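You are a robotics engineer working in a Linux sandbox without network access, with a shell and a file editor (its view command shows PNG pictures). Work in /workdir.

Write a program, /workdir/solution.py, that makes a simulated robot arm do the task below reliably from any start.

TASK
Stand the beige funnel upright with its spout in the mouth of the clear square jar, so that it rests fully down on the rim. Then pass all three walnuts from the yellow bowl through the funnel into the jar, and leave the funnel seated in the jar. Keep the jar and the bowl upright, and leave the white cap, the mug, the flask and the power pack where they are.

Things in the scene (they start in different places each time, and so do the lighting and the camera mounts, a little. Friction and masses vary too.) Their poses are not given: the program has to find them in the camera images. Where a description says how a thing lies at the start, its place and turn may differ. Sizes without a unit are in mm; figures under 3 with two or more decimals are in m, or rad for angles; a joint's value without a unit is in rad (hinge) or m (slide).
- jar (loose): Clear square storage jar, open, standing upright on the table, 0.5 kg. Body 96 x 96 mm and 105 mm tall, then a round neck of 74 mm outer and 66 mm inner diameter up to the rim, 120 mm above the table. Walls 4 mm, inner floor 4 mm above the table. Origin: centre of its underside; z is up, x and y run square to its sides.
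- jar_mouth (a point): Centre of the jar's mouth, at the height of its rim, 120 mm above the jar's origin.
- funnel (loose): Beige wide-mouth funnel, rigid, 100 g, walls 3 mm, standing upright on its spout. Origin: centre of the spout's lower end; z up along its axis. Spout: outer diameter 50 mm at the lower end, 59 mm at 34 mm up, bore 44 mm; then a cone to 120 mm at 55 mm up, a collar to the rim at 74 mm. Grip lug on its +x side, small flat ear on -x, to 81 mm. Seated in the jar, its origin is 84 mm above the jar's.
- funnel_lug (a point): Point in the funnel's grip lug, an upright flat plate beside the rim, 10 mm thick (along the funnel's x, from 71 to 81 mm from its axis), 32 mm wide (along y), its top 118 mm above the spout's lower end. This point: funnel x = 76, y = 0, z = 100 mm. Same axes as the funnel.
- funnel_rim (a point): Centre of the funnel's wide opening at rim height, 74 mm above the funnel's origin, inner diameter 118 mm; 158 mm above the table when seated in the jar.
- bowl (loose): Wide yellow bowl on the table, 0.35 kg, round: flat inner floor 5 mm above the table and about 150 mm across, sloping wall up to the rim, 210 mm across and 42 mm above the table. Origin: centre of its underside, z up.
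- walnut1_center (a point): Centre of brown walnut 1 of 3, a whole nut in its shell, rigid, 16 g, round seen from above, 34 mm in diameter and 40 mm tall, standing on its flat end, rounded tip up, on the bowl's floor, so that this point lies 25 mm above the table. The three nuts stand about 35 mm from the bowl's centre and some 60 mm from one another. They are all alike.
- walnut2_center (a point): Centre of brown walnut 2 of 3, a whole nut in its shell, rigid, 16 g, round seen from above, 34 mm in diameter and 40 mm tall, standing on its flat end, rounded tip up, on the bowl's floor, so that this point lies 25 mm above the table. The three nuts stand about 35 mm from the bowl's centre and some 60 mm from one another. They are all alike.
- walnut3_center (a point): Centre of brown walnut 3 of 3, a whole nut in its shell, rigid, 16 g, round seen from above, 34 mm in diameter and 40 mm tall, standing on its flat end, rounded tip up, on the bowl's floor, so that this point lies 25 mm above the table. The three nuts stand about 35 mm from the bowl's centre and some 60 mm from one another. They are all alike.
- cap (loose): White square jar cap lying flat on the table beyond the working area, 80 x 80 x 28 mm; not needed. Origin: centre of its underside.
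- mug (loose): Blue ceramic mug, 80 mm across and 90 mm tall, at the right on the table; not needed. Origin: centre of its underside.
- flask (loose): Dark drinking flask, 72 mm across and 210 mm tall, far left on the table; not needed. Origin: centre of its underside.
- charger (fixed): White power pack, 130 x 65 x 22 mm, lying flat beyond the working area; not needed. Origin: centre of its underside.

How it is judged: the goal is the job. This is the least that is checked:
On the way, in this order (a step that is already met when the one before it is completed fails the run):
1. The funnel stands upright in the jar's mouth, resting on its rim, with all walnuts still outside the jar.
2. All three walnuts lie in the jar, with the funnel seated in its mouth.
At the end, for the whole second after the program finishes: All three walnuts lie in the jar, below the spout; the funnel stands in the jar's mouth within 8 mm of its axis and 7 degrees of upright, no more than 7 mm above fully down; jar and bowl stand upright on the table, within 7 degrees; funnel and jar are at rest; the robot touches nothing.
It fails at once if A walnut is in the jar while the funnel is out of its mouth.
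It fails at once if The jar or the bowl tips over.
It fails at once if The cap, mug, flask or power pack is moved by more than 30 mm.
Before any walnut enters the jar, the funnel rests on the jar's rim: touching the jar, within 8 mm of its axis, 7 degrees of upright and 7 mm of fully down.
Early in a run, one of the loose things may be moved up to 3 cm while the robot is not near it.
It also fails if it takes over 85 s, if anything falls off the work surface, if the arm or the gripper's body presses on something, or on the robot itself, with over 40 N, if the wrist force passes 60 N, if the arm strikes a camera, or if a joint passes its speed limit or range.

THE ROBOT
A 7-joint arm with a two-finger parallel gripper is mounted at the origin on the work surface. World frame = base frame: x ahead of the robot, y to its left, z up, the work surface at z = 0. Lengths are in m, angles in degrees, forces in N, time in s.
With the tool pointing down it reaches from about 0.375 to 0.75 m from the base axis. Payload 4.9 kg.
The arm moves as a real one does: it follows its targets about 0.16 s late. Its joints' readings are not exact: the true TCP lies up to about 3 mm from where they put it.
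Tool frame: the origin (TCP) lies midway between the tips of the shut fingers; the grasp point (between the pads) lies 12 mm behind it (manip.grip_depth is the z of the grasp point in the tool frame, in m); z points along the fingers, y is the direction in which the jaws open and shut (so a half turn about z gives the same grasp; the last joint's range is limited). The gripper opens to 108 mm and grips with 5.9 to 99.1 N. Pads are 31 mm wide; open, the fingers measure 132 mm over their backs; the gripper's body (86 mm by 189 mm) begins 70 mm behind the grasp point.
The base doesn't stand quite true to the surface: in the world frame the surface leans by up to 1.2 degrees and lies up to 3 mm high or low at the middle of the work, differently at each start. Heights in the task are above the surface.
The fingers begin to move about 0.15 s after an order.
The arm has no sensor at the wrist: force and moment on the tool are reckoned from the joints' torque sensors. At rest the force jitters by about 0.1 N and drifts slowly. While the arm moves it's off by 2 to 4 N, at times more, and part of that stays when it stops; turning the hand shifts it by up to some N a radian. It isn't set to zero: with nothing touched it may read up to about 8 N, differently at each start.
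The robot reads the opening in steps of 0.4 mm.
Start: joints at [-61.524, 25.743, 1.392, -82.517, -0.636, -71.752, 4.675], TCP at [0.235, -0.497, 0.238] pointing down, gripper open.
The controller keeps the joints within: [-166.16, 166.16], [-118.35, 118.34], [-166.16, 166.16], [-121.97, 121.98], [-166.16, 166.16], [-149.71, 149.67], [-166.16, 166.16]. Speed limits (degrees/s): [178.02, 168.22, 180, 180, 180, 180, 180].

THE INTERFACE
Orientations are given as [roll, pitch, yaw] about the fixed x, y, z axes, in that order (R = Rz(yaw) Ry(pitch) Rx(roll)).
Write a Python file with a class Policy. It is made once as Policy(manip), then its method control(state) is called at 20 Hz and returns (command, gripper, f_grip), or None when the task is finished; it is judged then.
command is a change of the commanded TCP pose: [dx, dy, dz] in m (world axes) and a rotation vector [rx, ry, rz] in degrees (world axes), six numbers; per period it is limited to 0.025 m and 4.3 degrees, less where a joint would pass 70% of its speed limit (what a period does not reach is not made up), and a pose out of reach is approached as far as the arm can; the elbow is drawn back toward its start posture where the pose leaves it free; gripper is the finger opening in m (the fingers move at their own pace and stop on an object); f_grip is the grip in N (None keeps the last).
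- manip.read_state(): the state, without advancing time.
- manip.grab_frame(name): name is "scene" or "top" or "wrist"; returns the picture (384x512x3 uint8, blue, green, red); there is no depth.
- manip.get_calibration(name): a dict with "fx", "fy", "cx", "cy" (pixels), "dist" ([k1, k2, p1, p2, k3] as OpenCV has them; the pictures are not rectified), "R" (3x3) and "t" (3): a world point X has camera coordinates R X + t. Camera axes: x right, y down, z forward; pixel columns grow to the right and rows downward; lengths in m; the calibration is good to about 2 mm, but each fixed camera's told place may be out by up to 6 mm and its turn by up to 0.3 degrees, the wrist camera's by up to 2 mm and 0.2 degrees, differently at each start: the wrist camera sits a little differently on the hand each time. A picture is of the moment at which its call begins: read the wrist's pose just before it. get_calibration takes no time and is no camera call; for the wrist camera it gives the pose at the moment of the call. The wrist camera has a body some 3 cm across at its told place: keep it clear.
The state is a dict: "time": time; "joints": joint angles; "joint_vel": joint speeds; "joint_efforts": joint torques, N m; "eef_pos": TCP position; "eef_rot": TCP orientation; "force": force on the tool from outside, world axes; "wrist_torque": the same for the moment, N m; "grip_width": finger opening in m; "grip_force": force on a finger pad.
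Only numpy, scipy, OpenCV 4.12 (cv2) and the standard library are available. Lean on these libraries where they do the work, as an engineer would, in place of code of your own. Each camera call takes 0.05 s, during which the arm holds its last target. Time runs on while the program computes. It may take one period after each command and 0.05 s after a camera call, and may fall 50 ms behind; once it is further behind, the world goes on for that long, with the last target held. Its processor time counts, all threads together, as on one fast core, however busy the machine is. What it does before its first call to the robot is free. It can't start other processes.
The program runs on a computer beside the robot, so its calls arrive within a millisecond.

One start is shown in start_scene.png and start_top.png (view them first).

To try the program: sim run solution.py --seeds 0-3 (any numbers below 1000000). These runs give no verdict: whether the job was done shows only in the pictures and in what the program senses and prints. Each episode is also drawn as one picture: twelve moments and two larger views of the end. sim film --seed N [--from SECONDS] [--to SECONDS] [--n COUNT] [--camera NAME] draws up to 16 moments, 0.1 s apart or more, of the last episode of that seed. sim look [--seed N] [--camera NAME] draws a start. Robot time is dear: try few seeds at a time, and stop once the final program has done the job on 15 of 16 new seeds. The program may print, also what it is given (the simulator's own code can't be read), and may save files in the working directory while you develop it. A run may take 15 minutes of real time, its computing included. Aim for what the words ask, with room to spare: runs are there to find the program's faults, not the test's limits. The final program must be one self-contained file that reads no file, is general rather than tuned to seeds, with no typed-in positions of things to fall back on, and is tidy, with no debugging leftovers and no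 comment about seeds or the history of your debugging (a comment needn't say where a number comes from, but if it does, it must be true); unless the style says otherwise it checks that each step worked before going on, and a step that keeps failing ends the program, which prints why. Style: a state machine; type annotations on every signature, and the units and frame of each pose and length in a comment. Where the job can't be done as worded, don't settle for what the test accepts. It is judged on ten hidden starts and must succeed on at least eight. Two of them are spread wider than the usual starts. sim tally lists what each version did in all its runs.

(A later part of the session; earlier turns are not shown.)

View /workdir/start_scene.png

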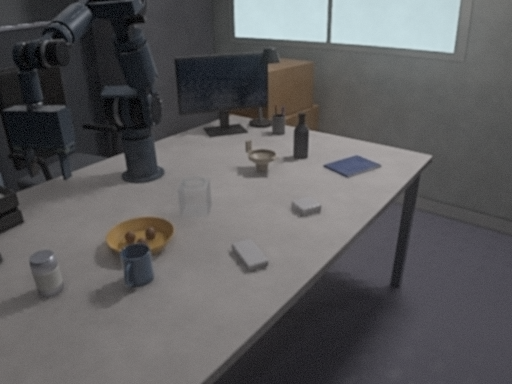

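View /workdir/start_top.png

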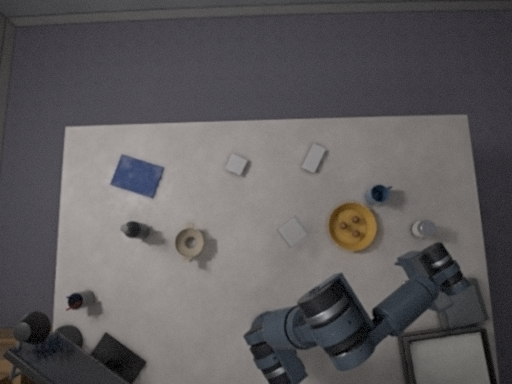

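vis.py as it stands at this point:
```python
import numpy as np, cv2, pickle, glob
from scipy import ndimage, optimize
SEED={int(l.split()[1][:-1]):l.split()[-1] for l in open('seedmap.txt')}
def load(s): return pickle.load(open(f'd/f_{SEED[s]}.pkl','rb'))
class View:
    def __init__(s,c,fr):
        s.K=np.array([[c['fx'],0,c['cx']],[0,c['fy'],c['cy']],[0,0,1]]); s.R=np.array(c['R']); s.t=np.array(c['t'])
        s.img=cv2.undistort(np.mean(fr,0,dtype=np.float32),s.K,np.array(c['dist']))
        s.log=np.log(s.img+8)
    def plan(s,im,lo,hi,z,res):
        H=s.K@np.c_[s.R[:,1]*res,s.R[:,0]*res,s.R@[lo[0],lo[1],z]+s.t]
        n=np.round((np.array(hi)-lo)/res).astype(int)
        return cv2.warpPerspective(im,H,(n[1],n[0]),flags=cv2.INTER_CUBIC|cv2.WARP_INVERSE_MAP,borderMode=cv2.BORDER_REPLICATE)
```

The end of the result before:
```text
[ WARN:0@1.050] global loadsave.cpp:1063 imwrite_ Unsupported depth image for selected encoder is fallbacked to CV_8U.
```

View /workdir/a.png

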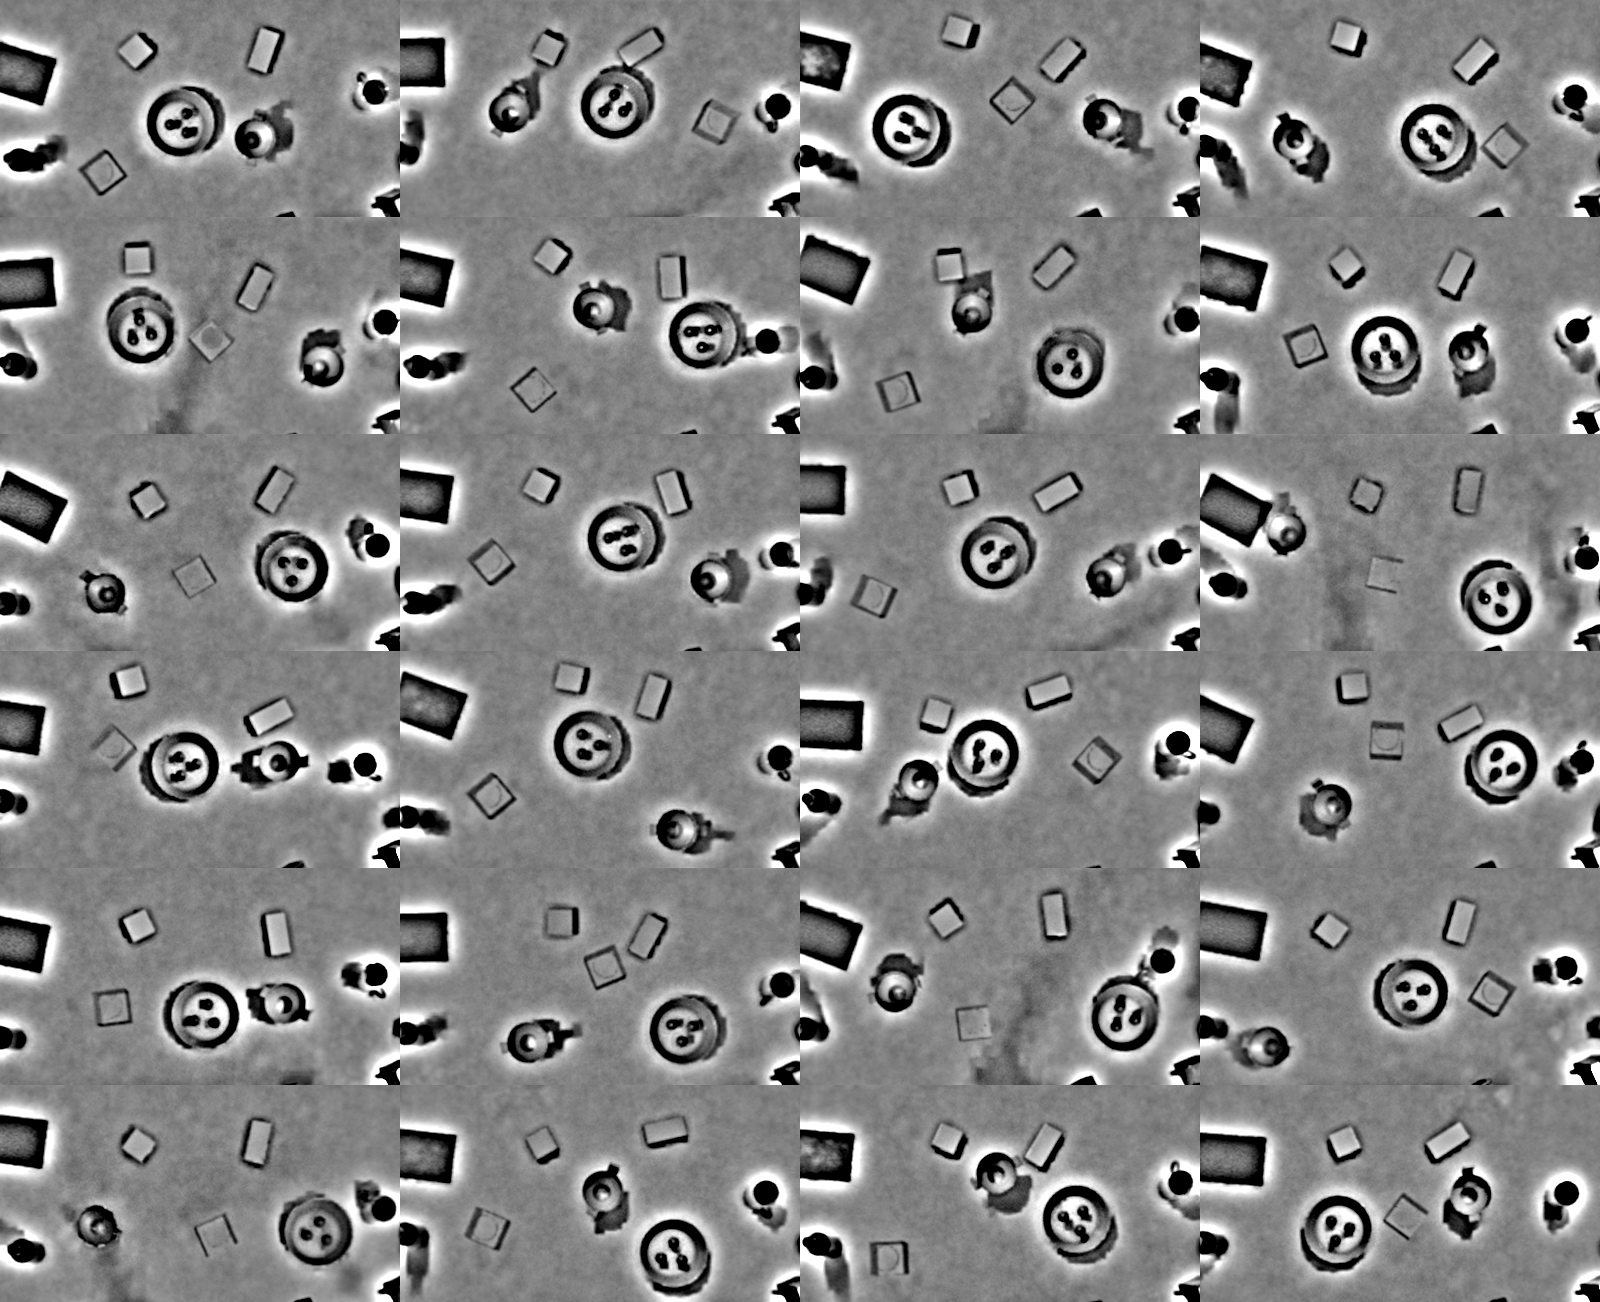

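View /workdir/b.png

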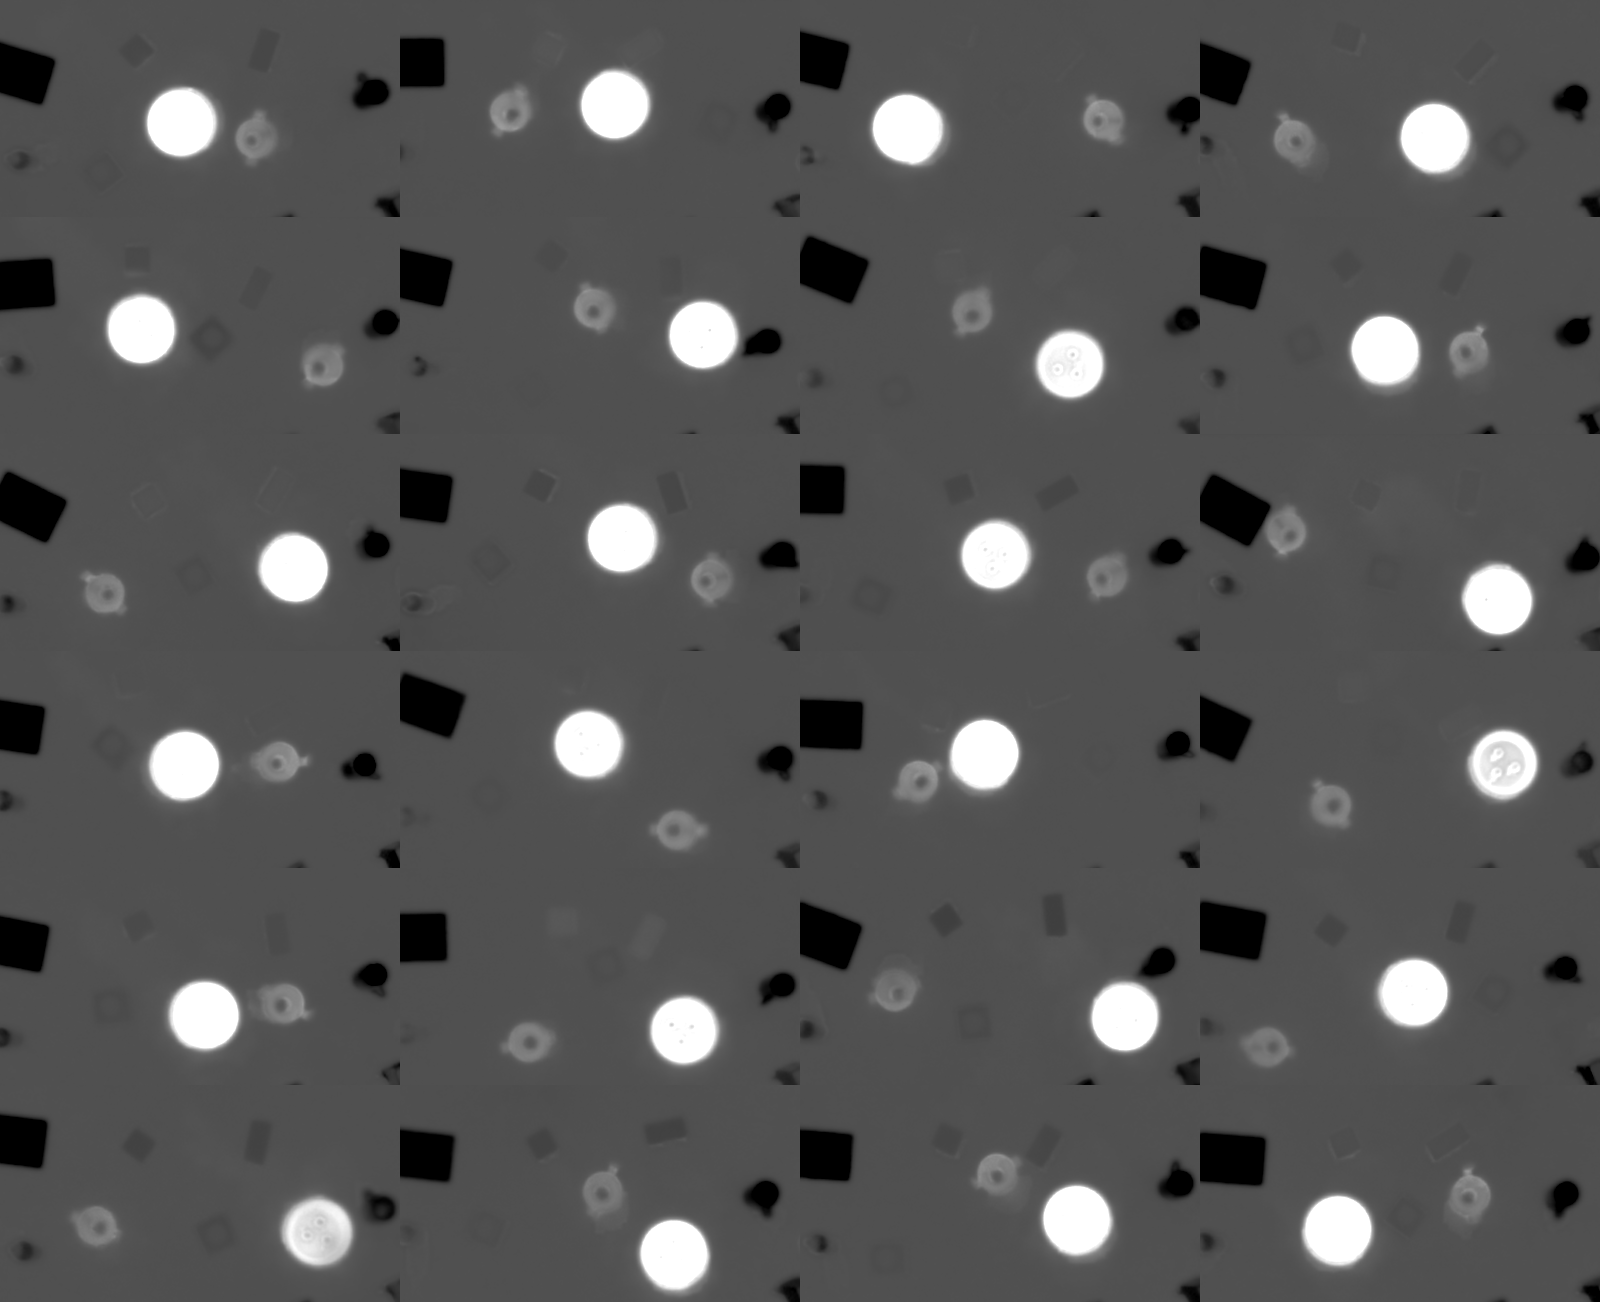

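```bash
cd /workdir; python3 -c "
from vis import *
F=sorted(glob.glob('d/s1*'))
d=pickle.load(open(F[0],'rb'));e=pickle.load(open(F[1],'rb'))
rows=[]
for dd,k,x,y in ((d,'v1',190,0),(e,'v1',100,50),(d,'v0',190,40),(d,'v2',230,10)):
  v=View(*dd[k][:2]); L=v.log[y:y+210,x:x+210]; B,G,R=L[...,0],L[...,1],L[...,2]
  ch=[R-B,G-B,R-G,2*G-B-R]
  r=[cv2.normalize(c,None,0,255,cv2.NORM_MINMAX).astype('uint8') for c in ch]
  print([(c.min().round(2),np.median(c).round(2),c.max().round(2)) for c in ch])
  rows.append(cv2.resize(np.hstack(r),None,fx=1.9,fy=1.9))
cv2.imwrite('a.png',np.vstack(rows))
"
```

View /workdir/a.png

```text
[(np.float32(0.03), np.float32(0.71), np.float32(0.96)), (np.float32(0.01), np.float32(0.47), np.float32(0.65)), (np.float32(0.03), np.float32(0.24), np.float32(0.37)), (np.float32(-0.04), np.float32(0.22), np.float32(0.35))]
[(np.float32(-0.2), np.float32(0.65), np.float32(1.47)), (np.float32(-0.09), np.float32(0.42), np.float32(1.03)), (np.float32(-0.11), np.float32(0.22), np.float32(0.54)), (np.float32(-0.09), np.float32(0.2), np.float32(0.61))]
[(np.float32(-0.04), np.float32(0.04), np.float32(0.27)), (np.float32(-0.04), np.float32(0.01), np.float32(0.15)), (np.float32(-0.01), np.float32(0.03), np.float32(0.12)), (np.float32(-0.06), np.float32(-0.02), np.float32(0.04))]
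[(np.float32(-0.29), np.float32(0.03), np.float32(0.07)), (np.float32(-0.15), np.float32(0.01), np.float32(0.02)), (np.float32(-0.14), np.float32(0.03), np.float32(0.05)), (np.float32(-0.04), np.float32(-0.02), np.float32(0.01))]
```

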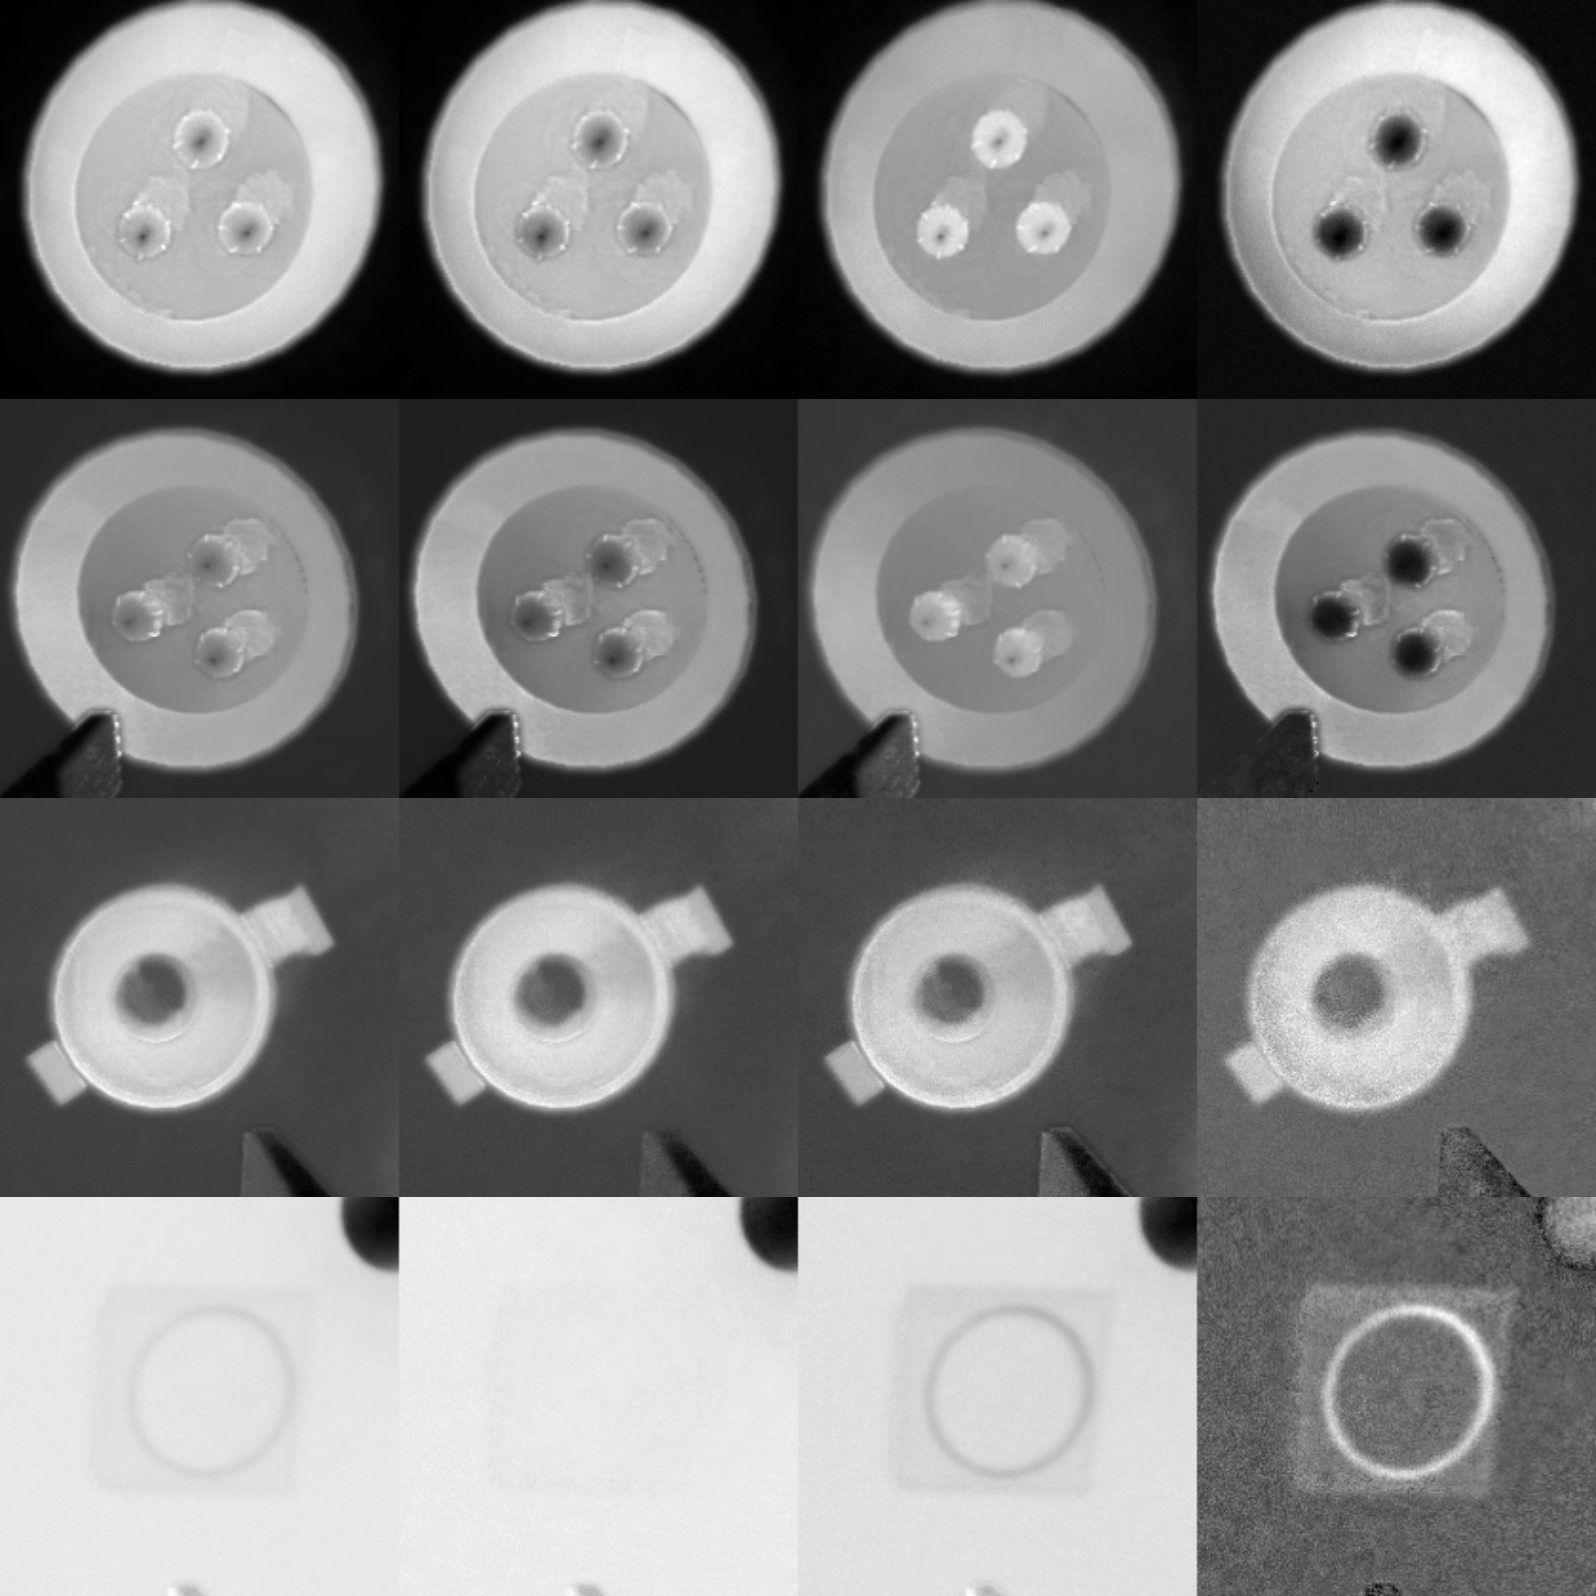

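```bash
cd /workdir; cat > part1.py <<'E'
"""Seat a funnel in a jar, then pass three walnuts from a bowl through it.

Conventions: lengths are in m, angles in degrees, forces in N, time in s.
A Pose is [x, y, z, yaw] in the world frame and belongs to something upright:
an object's origin and the heading of its x axis, or the TCP of the hand
pointing straight down and the heading of the tool's x axis.

The top camera tells roughly where things are.  The wrist camera measures each
thing again just before the hand deals with it.
"""
from __future__ import annotations

from collections import Counter
from dataclasses import dataclass
from enum import Enum, auto
from typing import Any, Callable, Generator, Optional, Sequence

import cv2
import numpy as np
from scipy import ndimage, optimize
from scipy.spatial.transform import Rotation

Array = np.ndarray
Pose = np.ndarray
Command = tuple[Array, float, float]

# Objects: m, heights above the object's own origin.
JAR_HALF_SIDE = 0.048
JAR_SHOULDER_Z = 0.105
JAR_NECK_RADIUS = 0.035  # middle of the neck's wall
JAR_RIM_Z = 0.120
SEATED_Z = 0.084  # the seated funnel's origin above the jar's
FUNNEL_RADIUS = 0.062
FUNNEL_RIM_Z = 0.074
FUNNEL_REACH = 0.083  # from its axis to the corners of lug and ear
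THROAT_RADIUS = 0.0265
THROAT_Z = 0.035
LUG_X = 0.076  # funnel frame
LUG_GRASP_Z = 0.102
LUG_TOP_Z = 0.118
LUG_THICKNESS = 0.010
LUG_WIDTH = 0.032
BOWL_RADIUS = 0.105
BOWL_RIM_Z = 0.042
BOWL_FLOOR_RADIUS = 0.075
BOWL_FLOOR_Z = 0.005
NUT_RADIUS = 0.017
NUT_CENTRE_Z = 0.025  # above the bowl's origin
NUT_COUNT = 3
MUG_RADIUS = 0.040
FLASK_RADIUS = 0.036

# Part of the table that the top camera searches: world [x, y] corners, m.
TABLE_LO = np.array([0.22, -0.68])
TABLE_HI = np.array([0.88, 0.68])


# ---------------------------------------------------------------- geometry

def heading(yaw: float | Array) -> Array:
    """Horizontal unit vector(s) [x, y] at `yaw` degrees."""
    return np.stack([np.cos(np.radians(yaw)), np.sin(np.radians(yaw))], axis=-1)


def bearing(vector: Array) -> float:
    """Direction of a vector's [x, y] part, degrees."""
    return float(np.degrees(np.arctan2(vector[1], vector[0])))


def wrap(angle: float) -> float:
    """The same angle within +-180 degrees."""
    return (angle + 180.0) % 360.0 - 180.0


def turned(points: Array, yaw: float) -> Array:
    """Point(s) [x, y, z] turned by `yaw` degrees about z."""
    c, s = heading(yaw)
    return points @ np.array([[c, s, 0.0], [-s, c, 0.0], [0.0, 0.0, 1.0]])


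@dataclass(frozen=True)
class Contour:
    """A level edge of an object: (n, 3) points in m and unit tangents, object frame."""
    points: Array
    tangents: Array


def circle(radius: float, z: float, count: int = 72) -> Contour:
    """Circle about the object's axis; m, object frame."""
    angles = np.arange(count) * 360.0 / count
    return Contour(np.c_[radius * heading(angles), np.full(count, z)],
                   np.c_[heading(angles + 90.0), np.zeros(count)])


def rectangle(x: float, half_x: float, half_y: float, z: float, step: float) -> Contour:
    """Rectangle centred on (x, 0, z) with a point every `step`; m, object frame."""
    corners = np.array([[x + i * half_x, j * half_y, z]
                        for i, j in ((1, 1), (-1, 1), (-1, -1), (1, -1))])
    points, tangents = [], []
    for start, side in zip(corners, np.roll(corners, -1, axis=0) - corners):
        length = np.linalg.norm(side)
        count = round(length / step)
        points.append(start + np.outer((np.arange(count) + 0.5) / count, side))
        tangents.append(np.tile(side / length, (count, 1)))
    return Contour(np.vstack(points), np.vstack(tangents))


JAR_MODEL = (rectangle(0.0, JAR_HALF_SIDE, JAR_HALF_SIDE, 0.0, 0.006),
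             rectangle(0.0, JAR_HALF_SIDE, JAR_HALF_SIDE, JAR_SHOULDER_Z, 0.005),
             circle(JAR_NECK_RADIUS + 0.002, JAR_RIM_Z, 40),
             circle(JAR_NECK_RADIUS - 0.002, JAR_RIM_Z, 40))
FUNNEL_MODEL = (circle(FUNNEL_RADIUS, FUNNEL_RIM_Z, 120),
                circle(THROAT_RADIUS, THROAT_Z, 30),
                rectangle(LUG_X, LUG_THICKNESS / 2, LUG_WIDTH / 2, LUG_TOP_Z, 0.002),
                rectangle(-0.071, 0.010, 0.014, FUNNEL_RIM_Z, 0.003))
BOWL_MODEL = (circle(BOWL_RADIUS, BOWL_RIM_Z, 120),
              circle(BOWL_FLOOR_RADIUS, BOWL_FLOOR_Z, 60))
NUT_MODEL = (circle(NUT_RADIUS, 0.0, 40),)


# ------------------------------------------------------------------ vision

class View:
    """The mean of a few frames from one camera at rest, with distortion removed."""

    def __init__(self, calibration: dict[str, Any], frames: Sequence[Array]) -> None:
        c = calibration
        self.matrix = np.array([[c["fx"], 0, c["cx"]], [0, c["fy"], c["cy"]], [0, 0, 1.0]])
        self.rotation = np.array(c["R"])  # world -> camera
        self.shift = np.array(c["t"])  # m, world -> camera
        self.bgr = cv2.undistort(np.mean(frames, axis=0, dtype=np.float32),
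                                 self.matrix, np.array(c["dist"]))
        # Ratios of channels hardly change with the strength of the light.
        blue, green, red = cv2.split(np.log(self.bgr + 8.0))
        self.light = (blue + green + red) / 3.0
        self.warmth = red - blue
        self.greenness = 2.0 * green - red - blue

    def project(self, points: Array) -> Array:
        """Pixels (column, row) of (n, 3) points; m, world frame."""
        rays = (points @ self.rotation.T + self.shift) @ self.matrix.T
        return rays[:, :2] / rays[:, 2:]

    def plan(self, image: Array, lo: Array, hi: Array, z: float, cell: float) -> Array:
        """Map of `image` on the level plane at height z; m, world frame.

        Element [i, j] lies at world [x, y] = lo + cell * [i, j].
        """
        to_image = self.matrix @ np.c_[self.rotation[:, 1] * cell, self.rotation[:, 0] * cell,
                                       self.rotation @ [lo[0], lo[1], z] + self.shift]
        rows, columns = np.round((hi - lo) / cell).astype(int)
        return cv2.warpPerspective(image, to_image, (columns, rows),
                                   flags=cv2.INTER_LINEAR | cv2.WARP_INVERSE_MAP,
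                                   borderMode=cv2.BORDER_REPLICATE)


def edge_field(channels: Array, noise: float) -> Array:
    """Direction of the gradient as (cos, sin) of twice its angle from the column axis.

    Its length is the edge's strength relative to its surroundings and to
    `noise` (change per pixel), so that faint and strong edges count alike.
    """
    smooth = cv2.GaussianBlur(channels, (0, 0), 0.6)
    du = cv2.Sobel(smooth, cv2.CV_32F, 1, 0, scale=0.125)
    dv = cv2.Sobel(smooth, cv2.CV_32F, 0, 1, scale=0.125)
    uu, vv, uv = (np.atleast_3d(a * b).sum(axis=2) for a, b in ((du, du), (dv, dv), (du, dv)))
    scale = cv2.GaussianBlur(uu + vv, (0, 0), 2.0) + noise ** 2
    return np.dstack([(uu - vv) / scale, 2.0 * uv / scale])


def match_model(view: View, channels: Array, noise: float, model: Sequence[Contour],
                lo: Array, hi: Array, z: float, cell: float,
                yaws: Array) -> tuple[Array, Array]:
    """Slide a model over the world rectangle lo..hi with its origin at height z (m).

    Returns, for each cell (as in View.plan), the best score and its yaw.
    """
    pad = int(max(np.linalg.norm(c.points[:, :2], axis=1).max() for c in model) / cell) + 2
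    fields = [edge_field(view.plan(channels, lo - pad * cell, hi + pad * cell,
                                   z + c.points[0, 2], cell), noise) for c in model]
    fields = [cv2.GaussianBlur(field, (0, 0), 0.8) for field in fields]
    rows, columns = np.array(fields[0].shape[:2]) - 2 * pad
    scores = np.zeros((len(yaws), rows, columns), np.float32)
    for score, yaw in zip(scores, yaws):
        for contour, field in zip(model, fields):
            cells = np.round(turned(contour.points, yaw)[:, :2] / cell).astype(int) + pad
            tx, ty, _ = turned(contour.tangents, yaw).T
            normals = np.c_[tx * tx - ty * ty, -2.0 * tx * ty].astype(np.float32)
            for (i, j), normal in zip(cells, normals):
                score += cv2.transform(field[i:i + rows, j:j + columns], normal[None])
    return scores.max(axis=0) / sum(len(c.points) for c in model), yaws[scores.argmax(axis=0)]


def edge_support(view: View, field: Array, contour: Contour, pose: Pose) -> Array:
    """How well each point of a contour at `pose` (world) lies on an edge of its direction."""
    points = turned(contour.points, pose[3]) + pose[:3]
    pixels = view.project(points)
    tu, tv = (view.project(points + 1e-3 * turned(contour.tangents, pose[3])) - pixels).T
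    cos2, sin2 = (ndimage.map_coordinates(field[..., k], pixels.T[::-1], order=1) for k in (0, 1))
    return (cos2 * (tv * tv - tu * tu) - sin2 * 2.0 * tu * tv) / (tu * tu + tv * tv)


def refine(view: View, field: Array, model: Sequence[Contour], start: Pose,
           steps: Sequence[float]) -> tuple[Pose, float]:
    """The best-fitting pose (world) near `start`, and its score.

    `steps` are the first trial steps in x, y, z (m) and yaw; zero holds that part fixed.
    """
    whole = Contour(np.vstack([c.points for c in model]), np.vstack([c.tangents for c in model]))
    axes = np.diag(steps)[np.flatnonzero(steps)]
    pose, score = start, 0.0
    for blur in (1.5, 0.5):
        blurred = cv2.GaussianBlur(field, (0, 0), blur)
        result = optimize.minimize(
            lambda u: -edge_support(view, blurred, whole, pose + u @ axes).mean(),
            np.zeros(len(axes)), method="Nelder-Mead",
            options={"initial_simplex": np.vstack([np.zeros(len(axes)), np.eye(len(axes))]),
                     "xatol": 0.05, "fatol": 1e-3, "maxfev": 200})
        pose, score = pose + result.x @ axes, -result.fun
    return pose, float(score)


def locate(view: View, channels: Array, noise: float, model: Sequence[Contour], guess: Pose,
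           span: float, yaws: Array) -> tuple[Pose, float]:
    """Pose (world) and score of a model within `span` m of `guess`, at one of `yaws`."""
    cell = 0.002  # m
    lo = guess[:2] - span
    scores, best_yaws = match_model(view, channels, noise, model, lo, guess[:2] + span,
                                    guess[2], cell, yaws)
    peak = np.unravel_index(scores.argmax(), scores.shape)
    start = np.r_[lo + cell * np.array(peak), guess[2], best_yaws[peak]]
    return refine(view, edge_field(channels, noise), model, start,
                  (0.002, 0.002, 0.005, 3.0 if len(yaws) > 1 else 0.0))


def locate_jar(view: View, guess: Pose, span: float) -> tuple[Pose, float]:
    """The jar's pose (world) and score in a wrist view."""
    channels = np.dstack([view.light, view.greenness])
    return locate(view, channels, 0.005, JAR_MODEL, guess, span, np.arange(0.0, 90.0, 5.0))


def locate_funnel(view: View, guess: Pose, span: float, yaws: Array) -> tuple[Pose, float]:
    """The funnel's pose (world) and score in a wrist view."""
    channels = np.dstack([view.light, 3.0 * view.warmth])
    return locate(view, channels, 0.015, FUNNEL_MODEL, guess, span, yaws)


def locate_bowl(view: View, guess: Pose, span: float) -> tuple[Pose, float]:
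    """The bowl's pose (world) and score in a wrist view."""
    channels = np.dstack([view.light, view.warmth])
    return locate(view, channels, 0.015, BOWL_MODEL, guess, span, np.zeros(1))


def find_disc(view: View, image: Array, radius: float, z: float, lo: Array, hi: Array,
              avoid: Sequence[tuple[Array, float]] = ()) -> tuple[Array, float]:
    """Centre [x, y] and contrast of the disc that stands out most in `image`.

    The disc lies at height z within lo..hi and outside the (centre, radius)
    circles of `avoid`; m, world frame.
    """
    cell = 0.004  # m
    plan = view.plan(image, lo, hi, z, cell)
    reach = int(1.4 * radius / cell)
    distance = cell * np.hypot(*np.mgrid[-reach:reach + 1, -reach:reach + 1])
    inside, around = distance < radius, (distance >= radius) & (distance < 1.4 * radius)
    contrast = cv2.filter2D(plan, -1, inside / inside.sum() - around / around.sum())
    grid = lo + cell * np.dstack(np.indices(plan.shape))
    for centre, keep_out in avoid:
        contrast[np.linalg.norm(grid - centre, axis=2) < keep_out] = -np.inf
    peak = np.unravel_index(contrast.argmax(), contrast.shape)
    return grid[peak], float(contrast[peak])


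def jar_candidates(view: View, avoid: Sequence[tuple[Array, float]]) -> list[Pose]:
    """Likeliest poses (world) of the jar in the top view, best first.

    `avoid` holds (centre, radius) circles, m in the world frame, taken by other things.
    """
    cell = 0.004  # m
    scores, yaws = match_model(view, view.light, 0.004, JAR_MODEL, TABLE_LO, TABLE_HI,
                               0.0, cell, np.arange(0.0, 90.0, 7.5))
    grid = TABLE_LO + cell * np.dstack(np.indices(scores.shape))
    radius = np.linalg.norm(grid, axis=2)
    scores[(radius < 0.33) | (radius > 0.76)] = -np.inf
    for centre, keep_out in avoid:
        scores[np.linalg.norm(grid - centre, axis=2) < keep_out] = -np.inf
    found = []
    for _ in range(3):
        peak = np.unravel_index(scores.argmax(), scores.shape)
        found.append(np.r_[grid[peak], 0.0, yaws[peak], scores[peak]])
        scores[np.linalg.norm(grid - grid[peak], axis=2) < 0.08] = -np.inf
    return found
E
cat > t1.py <<'E'
from part1 import *
import time,pickle,glob
from vis import load
np.set_printoptions(precision=3,suppress=True,linewidth=200)
for s in range(24):
    t=time.time(); v=View(*load(s)['top'])
    w=v.warmth-np.median(v.plan(v.warmth,TABLE_LO,TABLE_HI,0,0.01))
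    b,cb=find_disc(v,np.maximum(w,0),BOWL_RADIUS,.04,TABLE_LO,TABLE_HI)
    f,cf=find_disc(v,np.clip(w,0,.2),FUNNEL_RADIUS,.07,TABLE_LO,TABLE_HI,[(b,.15)])
    m,cm=find_disc(v,np.maximum(-w,0),MUG_RADIUS,.07,TABLE_LO,np.array([TABLE_HI[0],0]))
    k,ck=find_disc(v,-v.light-2*np.abs(w),FLASK_RADIUS,.13,np.array([TABLE_LO[0],0.2]),TABLE_HI+[0,.1],[(b,.12),(f,.08)])
    J=jar_candidates(v,[(b,.14),(f,.1),(m,.08),(k,.08)])
    print(s,b,'%.2f'%cb,f,'%.2f'%cf,m,'%.2f'%cm,k,'%.2f'%ck,J[0][[0,1,4]],J[1][[0,1,4]],'fk %.3f t%.2f'%(np.linalg.norm(f-k),time.time()-t))
E
cat > ov.py <<'E'
import numpy as np,cv2
from part1 import turned
def ov(v,model,pose,gain=2,n=110,S=480):
    c=v.project(np.array([pose[:3]+[0,0,model[0].points[0,2]]]))[0]; k=S/(2*n)
    M=np.array([[k,0,S/2-k*c[0]],[0,k,S/2-k*c[1]]])
    i=cv2.warpAffine(v.bgr,M,(S,S),flags=cv2.INTER_CUBIC); i=np.clip((i-np.median(i))*gain+128,0,255).astype('uint8')
    for q in model:
        for p in v.project(turned(q.points,pose[3])+pose[:3]):
            u=M@[*p,1]; cv2.circle(i,(int(u[0]*16),int(u[1]*16)),12,(0,0,255),-1,cv2.LINE_AA,4)
    return i
def sheet(I,n,f='a.png'):
    I=I+[I[0]*0]*(-len(I)%n); cv2.imwrite(f,np.vstack([np.hstack(I[k:k+n]) for k in range(0,len(I),n)]))
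E
cat > t2.py <<'E'
from part1 import *
from ov import *
import time,pickle,glob
np.set_printoptions(precision=4,suppress=True,linewidth=200)
F=sorted(glob.glob('d/s1*'))
d=pickle.load(open(F[0],'rb'));e=pickle.load(open(F[1],'rb'))
I=[]
Y=np.arange(0,360,5.)
for dd,k,o,g in [(d,'w0','j',(.53,-.35)),(d,'v2','j',(.53,-.35)),(e,'w2','j',(.38,.29)),(d,'w2','f',(.56,.27)),(d,'v0','f',(.56,.27)),(d,'w1','f',(.56,.27)),(e,'w1','f',(.48,-.16)),(e,'v1','f',(.48,-.16)),(e,'w0','f',(.48,-.16)),(d,'w1','b',(.58,-.04)),(d,'v1','b',(.58,-.04)),(d,'w0','b',(.58,-.04))]:
    v=View(*dd[k][:2]); g=np.r_[g,0,0];t=time.time()
    p,s={'j':lambda:locate_jar(v,g,.06),'f':lambda:locate_funnel(v,g,.06,Y),'b':lambda:locate_bowl(v,g,.06)}[o]()
    print(k,o,p,s,time.time()-t); I.append(ov(v,{'j':JAR_MODEL,'f':FUNNEL_MODEL,'b':BOWL_MODEL}[o],p,n=110 if o=='b' else 90))
sheet(I,3)
E
export OMP_NUM_THREADS=1; python3 t1.py; python3 t2.py
```

View /workdir/a.png

```text
0 [0.536 0.056] 0.67 [ 0.484 -0.168] 0.09 [ 0.624 -0.528] 0.41 [0.416 0.52 ] 0.64 [0.38  0.292 0.886] [0.736 0.18  0.537] fk 0.691 t0.44
1 [ 0.588 -0.048] 0.70 [0.564 0.268] 0.11 [ 0.58  -0.536] 0.41 [0.444 0.6  ] 0.57 [ 0.532 -0.352  0.691] [ 0.416 -0.632  0.564] fk 0.353 t0.35
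2 [0.516 0.28 ] 0.69 [ 0.54  -0.312] 0.12 [ 0.572 -0.572] 0.43 [0.428 0.56 ] 0.80 [ 0.6   -0.04   0.932] [ 0.728 -0.188  0.457] fk 0.879 t0.34
3 [ 0.488 -0.108] 0.69 [0.48  0.316] 0.10 [ 0.604 -0.528] 0.33 [0.456 0.568] 0.70 [ 0.464 -0.316  0.797] [ 0.72  -0.232  0.493] fk 0.253 t0.34
4 [0.568 0.176] 0.69 [ 0.452 -0.372] 0.10 [ 0.584 -0.56 ] 0.46 [0.452 0.544] 0.51 [ 0.532 -0.036  0.64 ] [ 0.264 -0.568  0.434] fk 0.916 t0.33
5 [ 0.548 -0.316] 0.72 [0.624 0.016] 0.11 [ 0.528 -0.504] 0.44 [0.444 0.524] 0.70 [0.38 0.2  0.79] [ 0.412 -0.636  0.447] fk 0.539 t0.33
6 [ 0.46  -0.216] 0.51 [0.616 0.08 ] 0.09 [ 0.592 -0.564] 0.16 [0.416 0.544] 0.50 [0.372 0.304 0.829] [0.744 0.144 0.449] fk 0.505 t0.33
7 [0.504 0.044] 0.69 [ 0.496 -0.208] 0.11 [ 0.556 -0.532] 0.50 [0.408 0.536] 0.64 [0.512 0.28  0.871] [0.74  0.152 0.577] fk 0.749 t0.33
8 [ 0.5   -0.288] 0.69 [0.42  0.284] 0.10 [ 0.568 -0.532] 0.51 [0.388 0.568] 0.49 [0.468 0.012 0.69 ] [0.7   0.156 0.653] fk 0.286 t0.33
9 [ 0.592 -0.072] 0.68 [ 0.464 -0.336] 0.09 [ 0.536 -0.552] 0.41 [0.392 0.54 ] 0.68 [0.516 0.324 0.816] [0.74  0.172 0.518] fk 0.879 t0.33
10 [0.54  0.012] 0.55 [ 0.472 -0.324] 0.09 [ 0.548 -0.516] 0.35 [0.42 0.58] 0.47 [0.412 0.38  0.794] [0.74  0.116 0.588] fk 0.905 t0.34
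11 [ 0.404 -0.3  ] 0.69 [0.604 0.34 ] 0.10 [ 0.528 -0.56 ] 0.48 [0.444 0.512] 0.55 [0.708 0.096 0.583] [0.48  0.04  0.547] fk 0.235 t0.34
12 [0.56  0.044] 0.71 [ 0.568 -0.24 ] 0.11 [ 0.556 -0.496] 0.41 [0.444 0.576] 0.50 [0.612 0.26  0.717] [ 0.528 -0.408  0.446] fk 0.825 t0.33
13 [0.624 0.032] 0.56 [ 0.36  -0.232] 0.09 [ 0.576 -0.544] 0.22 [0.4   0.556] 0.53 [0.464 0.324 0.915] [ 0.728 -0.148  0.416] fk 0.789 t0.33
14 [0.596 0.044] 0.70 [0.512 0.244] 0.11 [ 0.62  -0.536] 0.49 [0.444 0.532] 0.58 [ 0.576 -0.292  0.887] [0.712 0.18  0.578] fk 0.296 t0.33
15 [ 0.564 -0.32 ] 0.47 [0.436 0.204] 0.09 [ 0.564 -0.544] 0.12 [0.416 0.6  ] 0.40 [0.632 0.036 0.749] [ 0.32  -0.68   0.469] fk 0.397 t0.33
16 [ 0.46  -0.016] 0.69 [ 0.492 -0.256] 0.10 [ 0.58  -0.524] 0.43 [0.388 0.584] 0.51 [0.48  0.26  0.856] [0.728 0.188 0.559] fk 0.846 t0.33
17 [ 0.412 -0.26 ] 0.56 [0.376 0.212] 0.09 [ 0.548 -0.552] 0.21 [0.4  0.56] 0.51 [ 0.6   -0.016  0.926] [0.744 0.112 0.651] fk 0.349 t0.33
18 [ 0.456 -0.384] 0.66 [0.528 0.312] 0.08 [ 0.62  -0.488] 0.45 [0.412 0.572] 0.50 [0.436 0.08  0.743] [0.74  0.164 0.58 ] fk 0.285 t0.33
19 [ 0.528 -0.044] 0.60 [0.36  0.396] 0.08 [ 0.6   -0.496] 0.35 [0.42  0.572] 0.41 [ 0.524 -0.276  0.846] [0.712 0.212 0.596] fk 0.186 t0.33
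20 [ 0.46  -0.364] 0.39 [0.476 0.308] 0.09 [ 0.532 -0.552] 0.11 [0.4   0.516] 0.49 [ 0.444 -0.052  0.616] [0.724 0.184 0.569] fk 0.221 t0.32
21 [ 0.392 -0.232] 0.65 [ 0.58  -0.012] 0.07 [ 0.572 -0.5  ] 0.42 [0.448 0.568] 0.44 [0.472 0.336 0.794] [0.728 0.176 0.623] fk 0.595 t0.33
22 [ 0.496 -0.236] 0.70 [0.636 0.008] 0.10 [ 0.604 -0.544] 0.47 [0.42  0.528] 0.70 [0.38  0.332 0.76 ] [0.744 0.152 0.524] fk 0.563 t0.34
23 [0.464 0.188] 0.67 [ 0.568 -0.212] 0.09 [ 0.572 -0.5  ] 0.48 [0.424 0.572] 0.50 [ 0.504 -0.02   0.724] [0.716 0.164 0.577] fk 0.797 t0.33
w0 j [ 0.5355 -0.3603  0.0003 63.1582] 0.9749615468804401 0.08379125595092773
v2 j [ 0.5363 -0.36   -0.0025 63.5502] 0.9861551940882768 0.08070659637451172
w2 j [ 0.3733  0.2846  0.0099 37.2914] 0.8551875364410574 0.08152580261230469
w2 f [  0.5539   0.2381  -0.0112 329.8713] 1.175284310996398 0.23384785652160645
v0 f [  0.5545   0.2384  -0.0071 329.7398] 1.157226056862165 0.2342212200164795
w1 f [  0.5526   0.2482  -0.011  328.5033] 1.170799629954845 0.23587369918823242
w1 f [ 0.481  -0.1618 -0.0169  5.5433] 1.0243534666735716 0.2347583770751953
v1 f [  0.482   -0.16    -0.009  176.2514] 0.9508688876407743 0.24474883079528809
w0 f [  0.4722  -0.1626  -0.0119 351.8899] 1.191141932382328 0.2416386604309082
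w1 b [ 0.5896 -0.058  -0.009   0.    ] 1.1744080986585803 0.029155969619750977
v1 b [ 0.5885 -0.0583 -0.009   0.    ] 1.0381075185892354 0.028540372848510742
w0 b [ 0.588  -0.0507 -0.0086  0.    ] 1.1301499512943132 0.02876758575439453
```

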